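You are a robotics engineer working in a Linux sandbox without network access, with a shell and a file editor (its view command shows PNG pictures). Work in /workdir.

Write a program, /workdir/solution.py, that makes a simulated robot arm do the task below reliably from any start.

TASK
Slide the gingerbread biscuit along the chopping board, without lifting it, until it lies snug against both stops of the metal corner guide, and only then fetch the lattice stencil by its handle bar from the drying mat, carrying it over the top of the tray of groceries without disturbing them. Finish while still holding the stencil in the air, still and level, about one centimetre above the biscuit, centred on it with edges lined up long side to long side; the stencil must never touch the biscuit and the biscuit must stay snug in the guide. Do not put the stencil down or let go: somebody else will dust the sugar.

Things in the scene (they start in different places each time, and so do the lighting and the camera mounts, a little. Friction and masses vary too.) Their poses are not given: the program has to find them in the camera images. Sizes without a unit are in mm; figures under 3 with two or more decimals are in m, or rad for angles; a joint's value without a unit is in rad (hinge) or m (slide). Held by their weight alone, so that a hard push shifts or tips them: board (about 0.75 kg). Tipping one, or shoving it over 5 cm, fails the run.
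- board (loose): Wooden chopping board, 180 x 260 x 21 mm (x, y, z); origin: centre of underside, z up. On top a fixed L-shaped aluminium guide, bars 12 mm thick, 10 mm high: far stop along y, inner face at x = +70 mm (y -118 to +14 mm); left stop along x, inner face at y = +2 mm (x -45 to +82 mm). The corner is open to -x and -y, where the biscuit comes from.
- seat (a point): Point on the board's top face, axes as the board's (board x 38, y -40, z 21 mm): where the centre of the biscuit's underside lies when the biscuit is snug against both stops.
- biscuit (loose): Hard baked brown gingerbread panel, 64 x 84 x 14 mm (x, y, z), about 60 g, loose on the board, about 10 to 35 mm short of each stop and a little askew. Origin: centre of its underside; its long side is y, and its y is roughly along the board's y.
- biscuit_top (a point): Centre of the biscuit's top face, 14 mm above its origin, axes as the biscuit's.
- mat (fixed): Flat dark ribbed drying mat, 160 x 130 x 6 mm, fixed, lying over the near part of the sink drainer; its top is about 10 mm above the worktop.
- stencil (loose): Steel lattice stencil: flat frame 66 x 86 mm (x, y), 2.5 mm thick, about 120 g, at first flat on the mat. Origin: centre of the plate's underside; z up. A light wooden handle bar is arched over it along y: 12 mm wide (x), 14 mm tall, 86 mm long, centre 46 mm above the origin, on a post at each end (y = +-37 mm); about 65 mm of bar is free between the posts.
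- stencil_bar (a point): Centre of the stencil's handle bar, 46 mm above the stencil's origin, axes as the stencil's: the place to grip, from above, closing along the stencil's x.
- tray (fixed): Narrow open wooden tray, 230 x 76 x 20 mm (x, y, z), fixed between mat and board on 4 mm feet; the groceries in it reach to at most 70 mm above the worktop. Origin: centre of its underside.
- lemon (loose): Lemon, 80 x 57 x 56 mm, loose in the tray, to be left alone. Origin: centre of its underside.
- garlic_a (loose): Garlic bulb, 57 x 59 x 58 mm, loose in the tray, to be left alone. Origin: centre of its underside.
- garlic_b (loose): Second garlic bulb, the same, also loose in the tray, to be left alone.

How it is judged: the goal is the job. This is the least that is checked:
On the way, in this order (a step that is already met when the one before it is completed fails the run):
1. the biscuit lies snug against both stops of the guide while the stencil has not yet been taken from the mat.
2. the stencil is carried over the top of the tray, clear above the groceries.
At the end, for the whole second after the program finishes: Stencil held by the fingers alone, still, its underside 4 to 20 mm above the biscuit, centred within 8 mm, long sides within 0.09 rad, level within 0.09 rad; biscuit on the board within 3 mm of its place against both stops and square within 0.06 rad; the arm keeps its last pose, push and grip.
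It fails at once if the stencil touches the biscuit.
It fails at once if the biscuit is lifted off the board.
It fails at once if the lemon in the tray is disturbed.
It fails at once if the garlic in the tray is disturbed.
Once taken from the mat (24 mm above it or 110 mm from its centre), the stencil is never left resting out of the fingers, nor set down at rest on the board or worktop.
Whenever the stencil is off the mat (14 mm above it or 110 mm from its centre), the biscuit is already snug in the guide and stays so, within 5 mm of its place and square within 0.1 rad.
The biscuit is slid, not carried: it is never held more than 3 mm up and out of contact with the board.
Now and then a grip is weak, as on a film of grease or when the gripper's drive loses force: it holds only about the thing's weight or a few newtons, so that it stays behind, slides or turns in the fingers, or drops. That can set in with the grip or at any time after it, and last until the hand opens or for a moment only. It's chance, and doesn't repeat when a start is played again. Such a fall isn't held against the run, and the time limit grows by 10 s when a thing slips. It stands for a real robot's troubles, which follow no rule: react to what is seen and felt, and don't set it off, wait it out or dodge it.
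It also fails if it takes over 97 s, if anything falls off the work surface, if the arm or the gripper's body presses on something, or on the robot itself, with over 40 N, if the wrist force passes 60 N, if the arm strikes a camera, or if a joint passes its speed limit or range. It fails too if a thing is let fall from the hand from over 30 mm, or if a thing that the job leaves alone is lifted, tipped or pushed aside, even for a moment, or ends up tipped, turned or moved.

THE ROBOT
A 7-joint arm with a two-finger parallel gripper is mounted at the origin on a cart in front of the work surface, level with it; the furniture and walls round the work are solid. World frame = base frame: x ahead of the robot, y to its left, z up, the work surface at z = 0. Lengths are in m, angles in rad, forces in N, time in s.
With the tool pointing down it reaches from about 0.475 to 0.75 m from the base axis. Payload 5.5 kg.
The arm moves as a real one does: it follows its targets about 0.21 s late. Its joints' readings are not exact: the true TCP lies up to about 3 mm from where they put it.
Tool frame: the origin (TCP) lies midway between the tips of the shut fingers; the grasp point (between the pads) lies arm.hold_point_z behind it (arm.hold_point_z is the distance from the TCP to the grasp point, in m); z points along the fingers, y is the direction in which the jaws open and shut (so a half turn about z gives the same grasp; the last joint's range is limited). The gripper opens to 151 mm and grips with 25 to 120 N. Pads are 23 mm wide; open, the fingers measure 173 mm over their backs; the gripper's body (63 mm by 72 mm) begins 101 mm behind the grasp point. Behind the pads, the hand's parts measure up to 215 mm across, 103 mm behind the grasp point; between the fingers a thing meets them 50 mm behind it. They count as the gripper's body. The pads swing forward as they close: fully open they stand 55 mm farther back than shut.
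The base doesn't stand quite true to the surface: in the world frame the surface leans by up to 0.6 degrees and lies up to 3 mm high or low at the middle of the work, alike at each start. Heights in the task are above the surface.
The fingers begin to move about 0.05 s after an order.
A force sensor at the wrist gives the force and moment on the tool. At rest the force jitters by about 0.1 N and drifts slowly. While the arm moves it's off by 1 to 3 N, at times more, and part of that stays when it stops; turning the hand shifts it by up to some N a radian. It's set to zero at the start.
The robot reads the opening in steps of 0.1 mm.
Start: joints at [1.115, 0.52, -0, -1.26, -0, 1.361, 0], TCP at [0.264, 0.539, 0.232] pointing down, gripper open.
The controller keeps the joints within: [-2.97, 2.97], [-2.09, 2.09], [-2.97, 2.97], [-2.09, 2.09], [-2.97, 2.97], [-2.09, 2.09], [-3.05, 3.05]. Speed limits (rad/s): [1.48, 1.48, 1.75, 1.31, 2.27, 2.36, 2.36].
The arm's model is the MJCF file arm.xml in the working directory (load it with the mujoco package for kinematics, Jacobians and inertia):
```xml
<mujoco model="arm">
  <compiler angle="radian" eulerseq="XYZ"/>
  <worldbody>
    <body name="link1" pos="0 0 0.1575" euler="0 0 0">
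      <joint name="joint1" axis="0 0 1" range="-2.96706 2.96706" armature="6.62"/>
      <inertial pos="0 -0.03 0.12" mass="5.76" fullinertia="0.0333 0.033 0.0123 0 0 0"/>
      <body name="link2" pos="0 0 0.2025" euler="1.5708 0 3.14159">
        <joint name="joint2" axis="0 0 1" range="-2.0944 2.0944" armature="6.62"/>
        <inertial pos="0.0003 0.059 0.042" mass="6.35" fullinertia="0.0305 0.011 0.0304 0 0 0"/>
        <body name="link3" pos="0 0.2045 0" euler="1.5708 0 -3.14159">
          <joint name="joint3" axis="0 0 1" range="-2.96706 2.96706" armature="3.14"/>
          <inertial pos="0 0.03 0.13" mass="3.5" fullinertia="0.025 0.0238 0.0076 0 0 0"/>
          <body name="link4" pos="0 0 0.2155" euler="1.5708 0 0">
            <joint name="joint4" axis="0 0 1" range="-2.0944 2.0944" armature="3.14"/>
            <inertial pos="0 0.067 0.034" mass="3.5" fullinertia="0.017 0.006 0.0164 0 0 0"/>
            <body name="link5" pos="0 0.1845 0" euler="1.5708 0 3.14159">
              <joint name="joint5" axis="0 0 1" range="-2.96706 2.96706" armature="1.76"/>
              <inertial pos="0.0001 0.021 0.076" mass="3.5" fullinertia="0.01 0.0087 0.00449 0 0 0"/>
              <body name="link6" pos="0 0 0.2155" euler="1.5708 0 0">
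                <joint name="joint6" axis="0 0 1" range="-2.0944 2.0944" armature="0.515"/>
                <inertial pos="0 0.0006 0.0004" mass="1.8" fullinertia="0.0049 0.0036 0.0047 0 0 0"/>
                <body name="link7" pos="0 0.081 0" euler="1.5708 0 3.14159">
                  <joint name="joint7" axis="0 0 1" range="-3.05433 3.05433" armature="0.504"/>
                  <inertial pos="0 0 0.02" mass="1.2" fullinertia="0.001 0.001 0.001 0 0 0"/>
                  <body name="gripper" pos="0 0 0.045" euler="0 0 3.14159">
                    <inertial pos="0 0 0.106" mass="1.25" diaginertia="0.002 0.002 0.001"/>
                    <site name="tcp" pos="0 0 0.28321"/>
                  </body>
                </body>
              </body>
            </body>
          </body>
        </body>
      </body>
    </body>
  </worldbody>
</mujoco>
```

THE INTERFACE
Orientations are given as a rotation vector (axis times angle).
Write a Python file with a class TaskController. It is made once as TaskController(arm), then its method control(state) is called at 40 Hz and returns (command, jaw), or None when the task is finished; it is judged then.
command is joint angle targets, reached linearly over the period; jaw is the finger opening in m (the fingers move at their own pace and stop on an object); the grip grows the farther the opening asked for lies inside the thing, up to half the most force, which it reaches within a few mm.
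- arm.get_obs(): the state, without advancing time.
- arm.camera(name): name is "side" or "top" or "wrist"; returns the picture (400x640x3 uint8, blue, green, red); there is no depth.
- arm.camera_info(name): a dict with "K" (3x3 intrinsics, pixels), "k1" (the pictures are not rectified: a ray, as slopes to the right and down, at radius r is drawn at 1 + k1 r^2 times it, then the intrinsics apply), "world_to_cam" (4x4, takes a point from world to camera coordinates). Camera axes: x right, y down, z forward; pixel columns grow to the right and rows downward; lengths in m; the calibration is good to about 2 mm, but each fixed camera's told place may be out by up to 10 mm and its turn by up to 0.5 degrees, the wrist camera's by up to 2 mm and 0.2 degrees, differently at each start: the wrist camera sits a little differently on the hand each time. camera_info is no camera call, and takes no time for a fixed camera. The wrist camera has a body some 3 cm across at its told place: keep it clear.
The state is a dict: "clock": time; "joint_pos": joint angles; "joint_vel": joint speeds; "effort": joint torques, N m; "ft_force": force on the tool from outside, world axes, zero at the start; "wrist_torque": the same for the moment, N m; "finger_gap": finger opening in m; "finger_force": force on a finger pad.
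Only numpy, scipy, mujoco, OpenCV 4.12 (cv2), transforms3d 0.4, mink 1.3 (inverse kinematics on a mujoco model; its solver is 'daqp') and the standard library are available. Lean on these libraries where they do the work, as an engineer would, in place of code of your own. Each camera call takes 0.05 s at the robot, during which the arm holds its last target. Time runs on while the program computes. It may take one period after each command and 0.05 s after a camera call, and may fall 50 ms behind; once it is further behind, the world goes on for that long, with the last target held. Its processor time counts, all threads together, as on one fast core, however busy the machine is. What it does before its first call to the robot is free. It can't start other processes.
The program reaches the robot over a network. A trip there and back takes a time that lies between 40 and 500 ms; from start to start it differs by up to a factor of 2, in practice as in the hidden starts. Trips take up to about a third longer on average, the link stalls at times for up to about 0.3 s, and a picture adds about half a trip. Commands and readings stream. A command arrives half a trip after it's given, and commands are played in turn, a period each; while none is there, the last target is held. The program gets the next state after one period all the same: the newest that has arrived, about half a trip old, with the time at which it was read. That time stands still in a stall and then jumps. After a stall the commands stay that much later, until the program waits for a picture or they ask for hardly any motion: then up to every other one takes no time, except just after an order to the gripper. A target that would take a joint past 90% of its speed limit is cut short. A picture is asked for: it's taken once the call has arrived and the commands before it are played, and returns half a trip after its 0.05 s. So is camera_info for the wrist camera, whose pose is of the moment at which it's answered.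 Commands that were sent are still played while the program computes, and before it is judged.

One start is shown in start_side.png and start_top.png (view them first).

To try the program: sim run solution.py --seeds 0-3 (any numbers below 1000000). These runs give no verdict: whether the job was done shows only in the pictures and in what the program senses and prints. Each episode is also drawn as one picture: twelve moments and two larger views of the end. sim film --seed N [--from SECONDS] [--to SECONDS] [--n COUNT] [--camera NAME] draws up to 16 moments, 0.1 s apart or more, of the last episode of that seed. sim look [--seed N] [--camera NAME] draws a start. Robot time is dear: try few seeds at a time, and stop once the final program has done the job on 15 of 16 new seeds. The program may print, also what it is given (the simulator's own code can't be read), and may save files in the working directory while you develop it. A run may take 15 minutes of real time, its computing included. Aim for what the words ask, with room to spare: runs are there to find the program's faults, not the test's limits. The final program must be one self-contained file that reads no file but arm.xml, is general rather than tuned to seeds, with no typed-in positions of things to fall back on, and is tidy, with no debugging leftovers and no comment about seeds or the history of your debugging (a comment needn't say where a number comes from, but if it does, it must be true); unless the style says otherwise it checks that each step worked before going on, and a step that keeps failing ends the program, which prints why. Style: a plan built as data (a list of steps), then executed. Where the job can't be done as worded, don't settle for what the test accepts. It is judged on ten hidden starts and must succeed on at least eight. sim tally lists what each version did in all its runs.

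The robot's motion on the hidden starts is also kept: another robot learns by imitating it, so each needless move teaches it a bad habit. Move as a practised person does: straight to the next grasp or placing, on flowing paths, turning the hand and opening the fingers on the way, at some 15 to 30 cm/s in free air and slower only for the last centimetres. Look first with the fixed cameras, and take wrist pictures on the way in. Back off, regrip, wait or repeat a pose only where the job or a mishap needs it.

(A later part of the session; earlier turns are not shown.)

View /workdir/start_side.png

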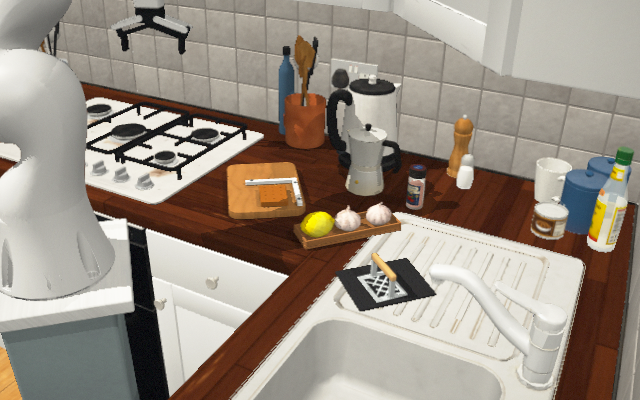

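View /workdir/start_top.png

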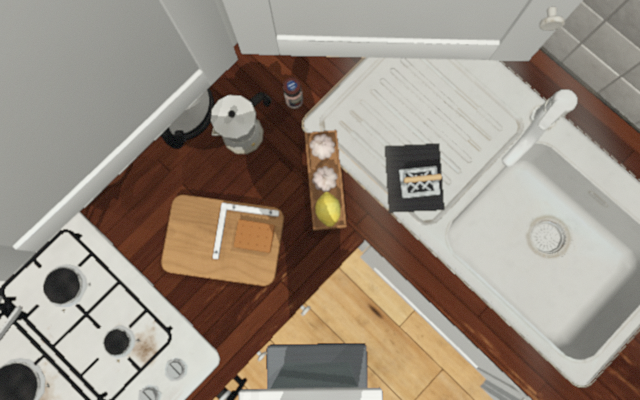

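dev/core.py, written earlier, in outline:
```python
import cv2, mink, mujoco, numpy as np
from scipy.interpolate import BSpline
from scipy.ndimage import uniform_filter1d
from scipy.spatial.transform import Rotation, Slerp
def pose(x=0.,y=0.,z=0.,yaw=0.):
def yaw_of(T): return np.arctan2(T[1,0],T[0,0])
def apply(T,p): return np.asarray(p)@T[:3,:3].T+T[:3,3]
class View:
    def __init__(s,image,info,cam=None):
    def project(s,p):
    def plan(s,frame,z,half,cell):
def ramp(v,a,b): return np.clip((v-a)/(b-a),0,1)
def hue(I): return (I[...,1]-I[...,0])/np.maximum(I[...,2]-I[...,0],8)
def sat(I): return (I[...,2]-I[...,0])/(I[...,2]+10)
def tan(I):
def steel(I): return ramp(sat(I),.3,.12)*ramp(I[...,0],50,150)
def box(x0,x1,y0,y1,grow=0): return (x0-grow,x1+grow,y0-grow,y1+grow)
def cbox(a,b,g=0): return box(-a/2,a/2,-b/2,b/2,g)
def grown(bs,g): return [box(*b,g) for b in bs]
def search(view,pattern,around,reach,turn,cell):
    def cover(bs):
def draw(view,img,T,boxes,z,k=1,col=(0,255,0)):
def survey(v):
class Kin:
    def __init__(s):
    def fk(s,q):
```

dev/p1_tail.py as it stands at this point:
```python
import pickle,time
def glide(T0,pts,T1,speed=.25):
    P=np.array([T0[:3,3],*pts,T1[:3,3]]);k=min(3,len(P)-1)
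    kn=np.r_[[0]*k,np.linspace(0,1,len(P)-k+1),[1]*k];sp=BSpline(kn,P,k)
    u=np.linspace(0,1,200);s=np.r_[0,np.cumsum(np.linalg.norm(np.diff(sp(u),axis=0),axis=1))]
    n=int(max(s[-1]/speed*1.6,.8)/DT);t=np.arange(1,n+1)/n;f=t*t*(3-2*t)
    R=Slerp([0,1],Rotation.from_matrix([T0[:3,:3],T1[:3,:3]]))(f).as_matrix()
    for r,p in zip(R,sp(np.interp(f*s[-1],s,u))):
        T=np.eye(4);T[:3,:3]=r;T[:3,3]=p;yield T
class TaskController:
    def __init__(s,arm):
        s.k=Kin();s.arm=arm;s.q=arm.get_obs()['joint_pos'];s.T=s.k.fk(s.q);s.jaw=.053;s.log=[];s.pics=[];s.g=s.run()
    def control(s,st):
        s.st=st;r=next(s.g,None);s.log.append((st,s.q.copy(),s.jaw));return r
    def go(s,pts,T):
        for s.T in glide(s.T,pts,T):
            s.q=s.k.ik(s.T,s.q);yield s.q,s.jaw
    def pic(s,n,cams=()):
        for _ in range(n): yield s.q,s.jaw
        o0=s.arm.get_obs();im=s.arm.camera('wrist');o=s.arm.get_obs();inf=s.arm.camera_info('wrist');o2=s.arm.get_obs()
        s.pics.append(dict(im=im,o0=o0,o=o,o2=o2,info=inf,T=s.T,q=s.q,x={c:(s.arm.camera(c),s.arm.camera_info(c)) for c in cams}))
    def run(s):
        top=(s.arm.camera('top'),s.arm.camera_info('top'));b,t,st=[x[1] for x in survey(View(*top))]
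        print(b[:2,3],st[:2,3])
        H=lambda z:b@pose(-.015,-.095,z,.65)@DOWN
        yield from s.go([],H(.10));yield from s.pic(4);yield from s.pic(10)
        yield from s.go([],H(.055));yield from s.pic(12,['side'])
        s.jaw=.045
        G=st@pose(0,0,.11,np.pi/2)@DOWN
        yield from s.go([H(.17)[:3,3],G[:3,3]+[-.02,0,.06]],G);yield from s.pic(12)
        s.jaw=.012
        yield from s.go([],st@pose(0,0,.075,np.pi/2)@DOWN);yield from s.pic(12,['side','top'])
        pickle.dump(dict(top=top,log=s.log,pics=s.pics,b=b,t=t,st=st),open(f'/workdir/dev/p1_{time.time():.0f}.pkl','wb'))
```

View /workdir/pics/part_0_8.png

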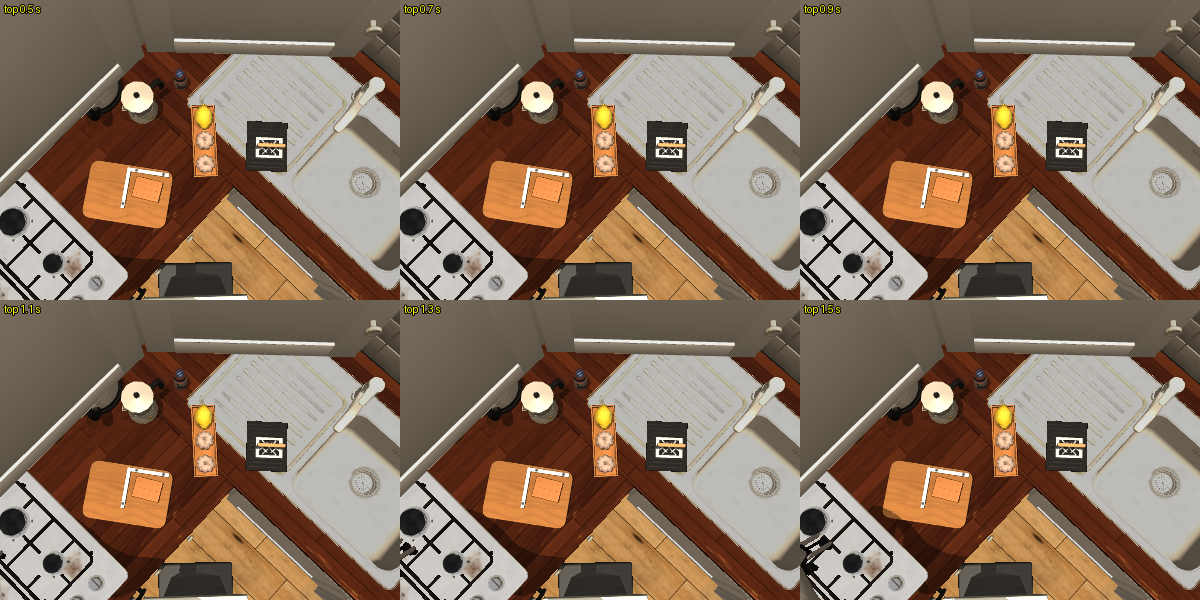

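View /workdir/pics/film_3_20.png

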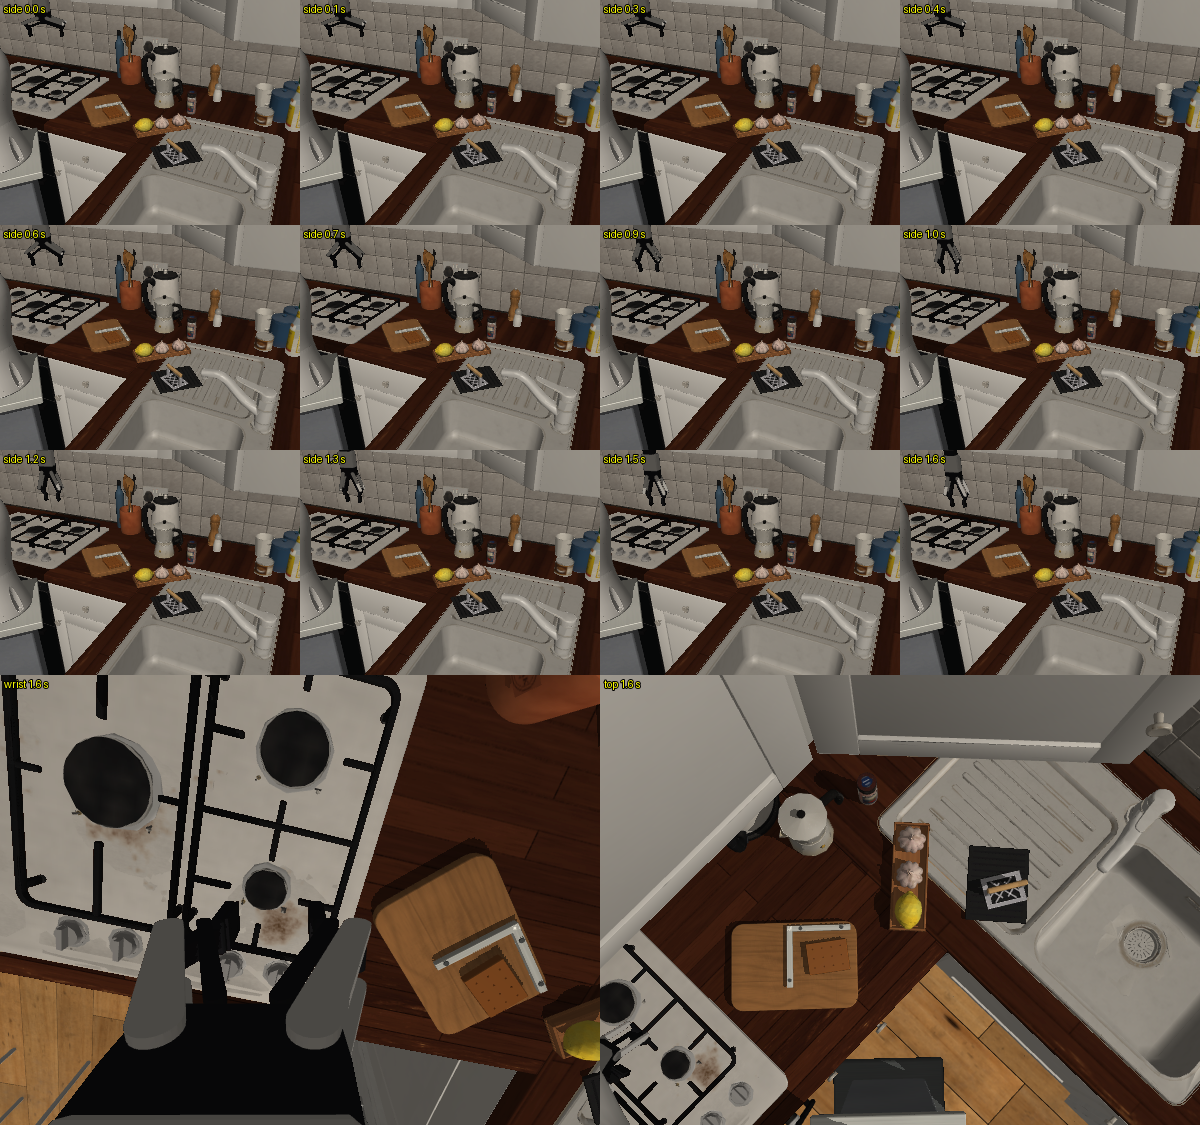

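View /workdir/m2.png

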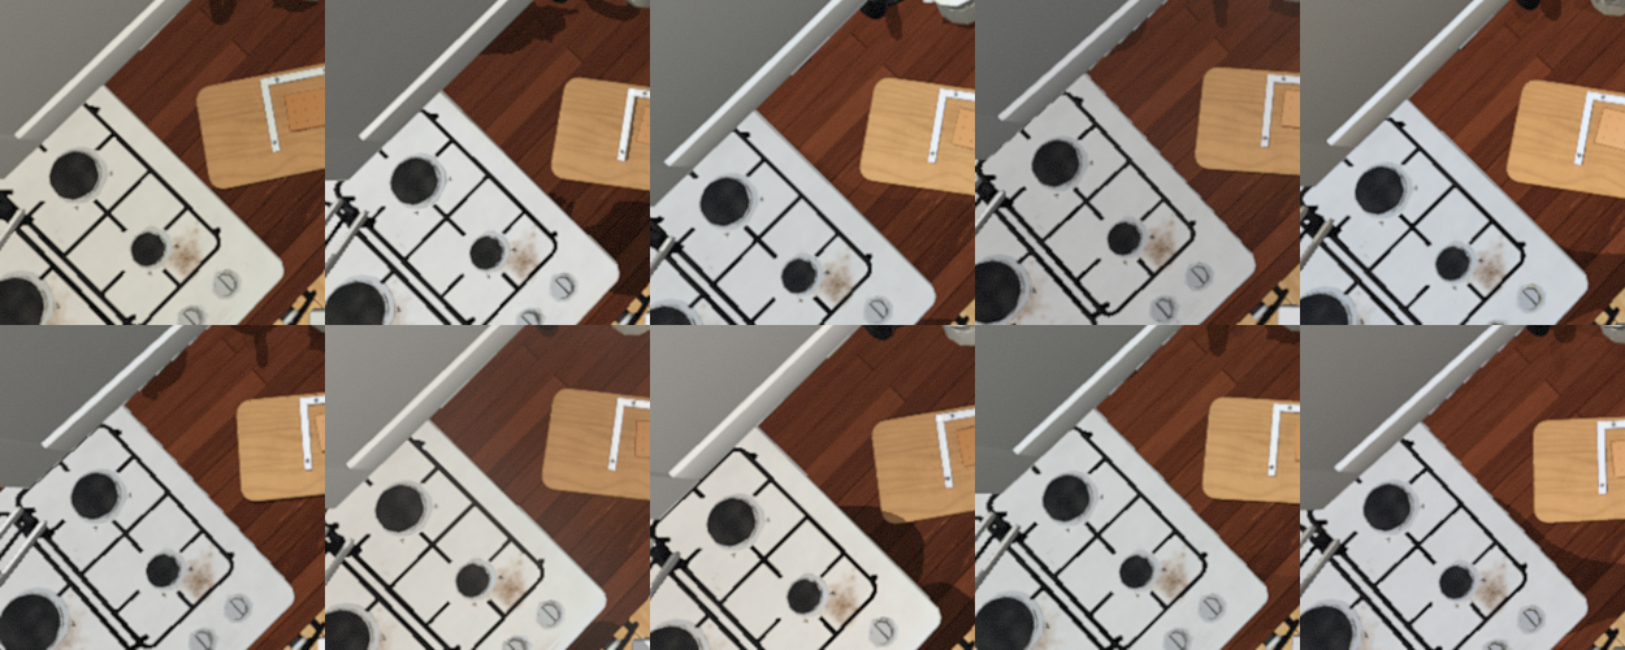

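```bash
cd /workdir; python - <<'E'
s=open('dev/p1_tail.py').read()
s=s.replace("s.go([],H(.10))","s.go([[.21,.36,.2]],H(.10))").replace("st@pose(0,0,.11,np.pi/2)","pose(-.015)@st@pose(0,0,.11,np.pi/2)").replace("[-.02,0,.06]","[-.03,0,.04]").replace("H(.17)","H(.16)")
open('dev/p1_tail.py','w').write(s)
E
cat dev/core.py dev/p1_tail.py > dev/p1.py; sim run dev/p1.py --seeds 8 || true; ls dev
```

```text
seed 8: ran (13.72 s, 0.08 s of it while the program computed)
  peaks (forces smoothed over 0.04 s; joint_speed as a share of its limit): {'wrist_N': 2.34, 'joint_speed': 0.4}
  printed:
    [0.464 0.196] [ 0.6   -0.252]
seed 8 drawn, picture: /workdir/pics/film_4_8.png
1 run
a.py
core.py
p0.py
p0_1799224483.pkl
p1.py
p1_1799224783.pkl
p1_tail.py
t1.py
```

```bash
cd /workdir; sim run dev/p1.py --seeds 20; cat > dev/t2.py <<'E'
import sys;sys.path.insert(0,'dev')
from core import *
import pickle,glob,time
np.set_printoptions(precision=4,suppress=True,linewidth=160)
k=Kin();O=[]
for f in sorted(glob.glob('dev/p1_*.pkl')):
    d=pickle.load(open(f,'rb'))
    for p in d['pics']:
        T=k.fk(p['o2']['joint_pos']);he=np.linalg.inv(T)@np.linalg.inv(p['info']['world_to_cam'])
        print([round(p[o]['clock'],3) for o in('o0','o','o2')],'err',*[(k.fk(p[o]['joint_pos'])-p['T'])[:3,3]*1e3 for o in('o0','o','o2')],'he',he[:3,3]*1e3,Rotation.from_matrix(he[:3,:3]).as_rotvec(),p['o']['finger_gap'],p['o']['ft_force'])
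    O.append(np.vstack([p['im'] for p in d['pics'][1:]]))
cv2.imwrite('m2.png',np.hstack(O))
E
python dev/t2.py
```

View /workdir/m2.png

```text
seed 20: ran (14.02 s, 0.06 s of it while the program computed)
  peaks (forces smoothed over 0.04 s; joint_speed as a share of its limit): {'wrist_N': 2.34, 'joint_speed': 0.44}
  printed:
    [0.456 0.18 ] [ 0.606 -0.264]
seed 20 drawn, picture: /workdir/pics/film_5_20.png
1 run
[3.608, 4.05, 4.2] err [-19.6683  23.6378   9.1029] [-1.272   1.497   0.5835] [-0.3381  0.3979  0.1591] he [  84.3308   20.4162 -222.8475] [-0.25   -0.2503  1.5561] 0.053001 [-1.2746  1.9529  0.0136]
[4.467, 4.725, 4.875] err [-0.0272  0.0347  0.0161] [-0.0034  0.0034  0.0026] [ 0.0007  0.0003 -0.0004] he [  84.3404   20.4609 -222.844 ] [-0.25   -0.2503  1.5561] 0.053001 [-1.4835  2.1126 -0.0182]
[5.992, 6.275, 6.417] err [-0.0432 -0.0042  3.662 ] [-0.0065 -0.004   0.307 ] [-0.0076  0.0021  0.0854] he [  84.3411   20.4666 -222.8435] [-0.25   -0.2503  1.5562] 0.053001 [-1.2934  1.7612 -0.0816]
[9.717, 10.008, 10.167] err [-2.3011  1.6989  2.259 ] [-0.1812  0.1154  0.1754] [-0.0419  0.025   0.0437] he [  84.3473   20.457  -222.8432] [-0.25   -0.2503  1.5561] 0.045045 [ 1.2567 -0.1831  0.    ]
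[11.267, 11.608, 11.742] err [-1.2674  0.0376  2.8358] [-0.0701 -0.0029  0.133 ] [-0.0165  0.0071  0.0403] he [  84.3354   20.4596 -222.8436] [-0.25   -0.2503  1.5562] 0.012051 [ 1.345  -0.4612 -0.0178]
[3.667, 4.108, 4.283] err [-16.9671  21.1894   7.6182] [-0.9728  1.1917  0.426 ] [-0.2042  0.2599  0.0989] he [  84.3358   20.4682 -222.8333] [-0.25   -0.2503  1.5561] 0.053001 [ 1.8739 -0.0493 -0.1107]
[4.525, 4.783, 5.0] err [-0.0299  0.0288  0.0078] [0.0052 0.0115 0.0053] [-0.0029  0.0003 -0.0008] he [  84.3407   20.4638 -222.8472] [-0.25   -0.2502  1.5562] 0.053001 [1.7135 0.0757 0.2528]
[6.1, 6.375, 6.683] err [-0.0376 -0.003   3.1961] [-0.0134 -0.0094  0.2817] [-0.0077  0.0003  0.0164] he [  84.3434   20.4668 -222.847 ] [-0.25   -0.2502  1.5561] 0.053001 [1.6766 0.0691 0.275 ]
[9.95, 10.25, 10.442] err [-4.0757  2.9901  4.0882] [-0.3338  0.2298  0.3133] [-0.0526  0.0409  0.0582] he [  84.3415   20.4578 -222.8466] [-0.25   -0.2503  1.5562] 0.045045 [-2.0194 -1.2503 -0.0781]
[11.492, 11.85, 12.0] err [-1.5833  0.0326  3.6018] [-0.0762  0.0057  0.1499] [-0.0174  0.0071  0.0396] he [  84.3352   20.4621 -222.845 ] [-0.25   -0.2503  1.5562] 0.012051 [-2.0428 -1.1136  0.0026]
```

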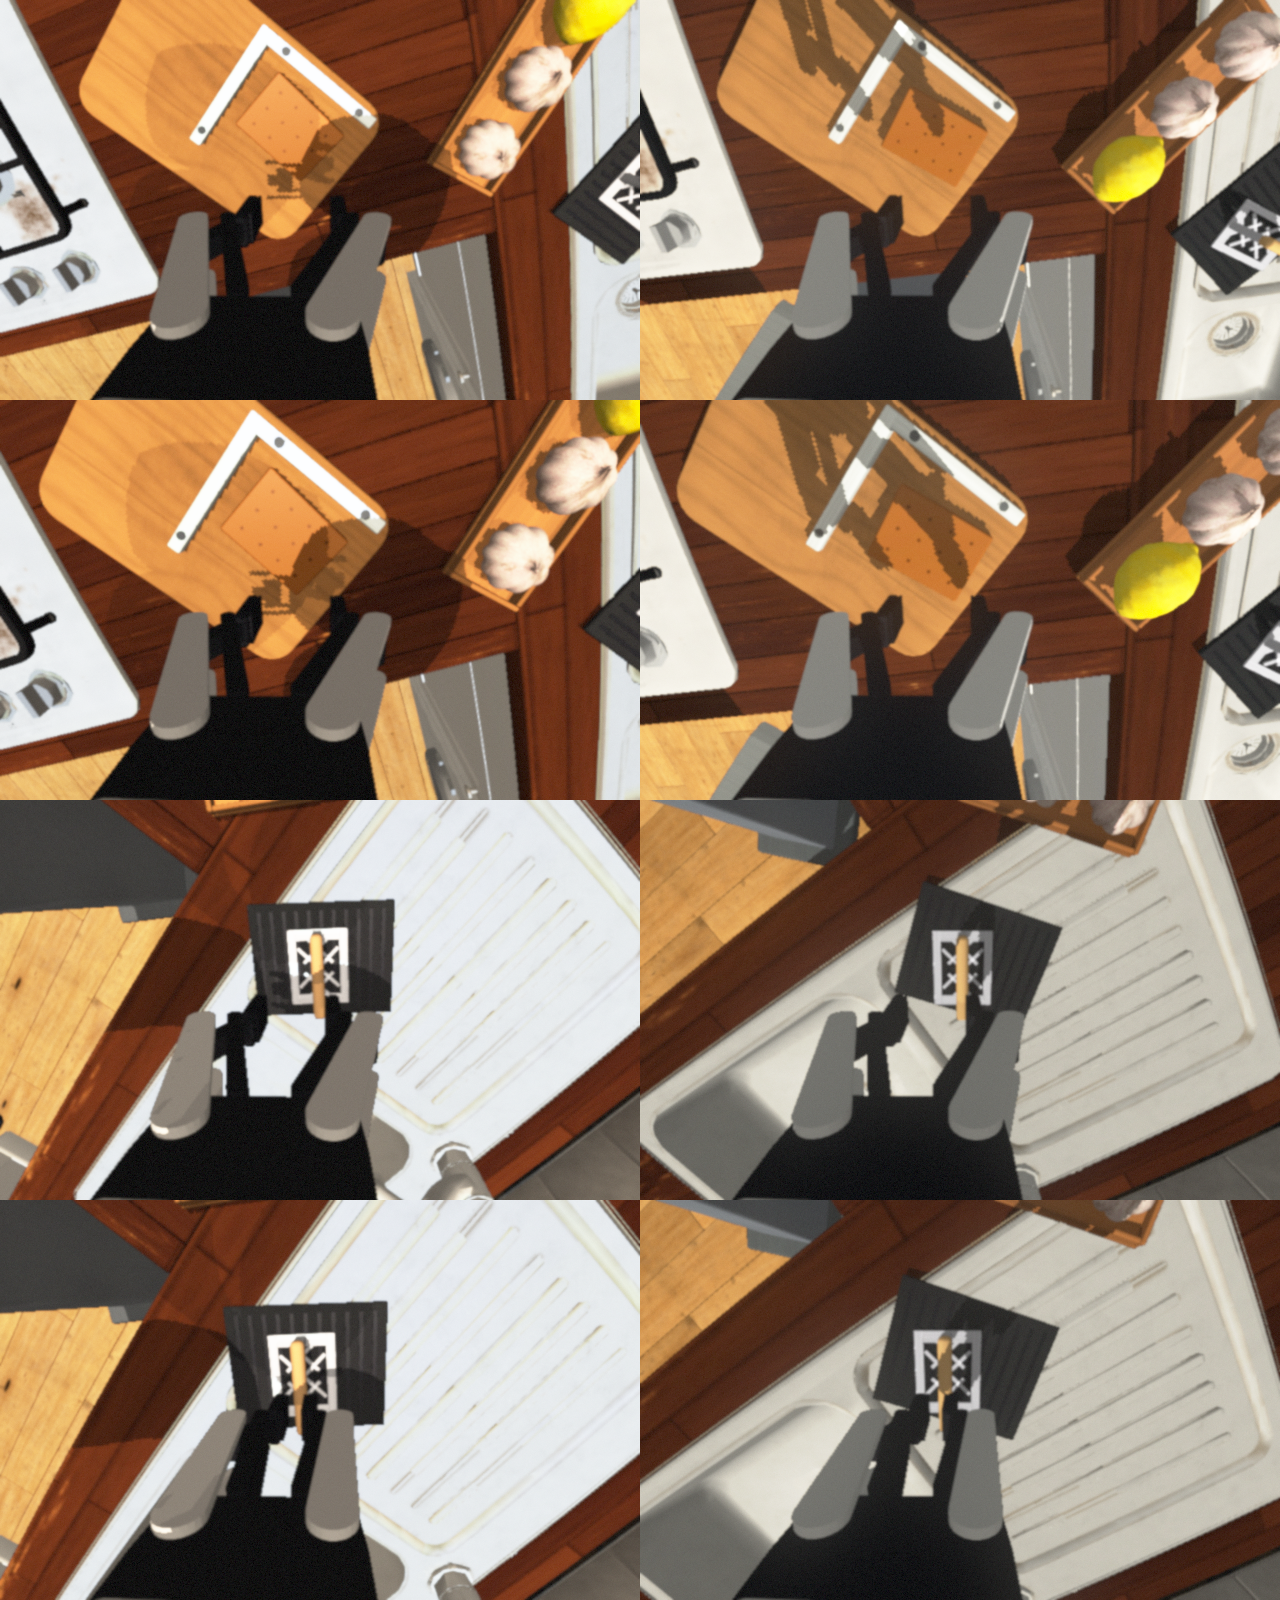

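```bash
cd /workdir; cat > dev/t3.py <<'E'
import sys;sys.path.insert(0,'dev')
from core import *
import pickle,glob,time
O=[]
for f in sorted(glob.glob('dev/p1_*.pkl')):
    d=pickle.load(open(f,'rb'))
    im=d['pics'][2]['im'][0:240,150:410];I=cv2.GaussianBlur(im.astype('f4'),(0,0),.6)
    g=lambda a:cv2.cvtColor(np.clip(a*255,0,255).astype('u1'),cv2.COLOR_GRAY2BGR)
    O.append(cv2.resize(np.hstack([im,g((hue(I)-.35)*4),g(sat(I))]),None,fx=2.3,fy=2.3,interpolation=cv2.INTER_CUBIC))
cv2.imwrite('m2.png',np.vstack(O))
O=[]
for f in sorted(glob.glob('dev/p1_*.pkl')):
    d=pickle.load(open(f,'rb'))
    O.append(np.hstack([cv2.resize(d['pics'][i]['im'][110:250,250:370],None,fx=6,fy=6,interpolation=cv2.INTER_CUBIC) for i in (3,4)]))
cv2.imwrite('m.png',np.vstack(O))
O=[]
for f in sorted(glob.glob('dev/p1_*.pkl')):
    d=pickle.load(open(f,'rb'))
    O.append(np.hstack([cv2.resize(d['pics'][i]['x']['side'][0][20:320,180:480],None,fx=2.5,fy=2.5,interpolation=cv2.INTER_CUBIC) for i in (2,4)]))
cv2.imwrite('m3.png',np.vstack(O))
E
python dev/t3.py
```

View /workdir/m2.png

View /workdir/m.png

View /workdir/m3.png

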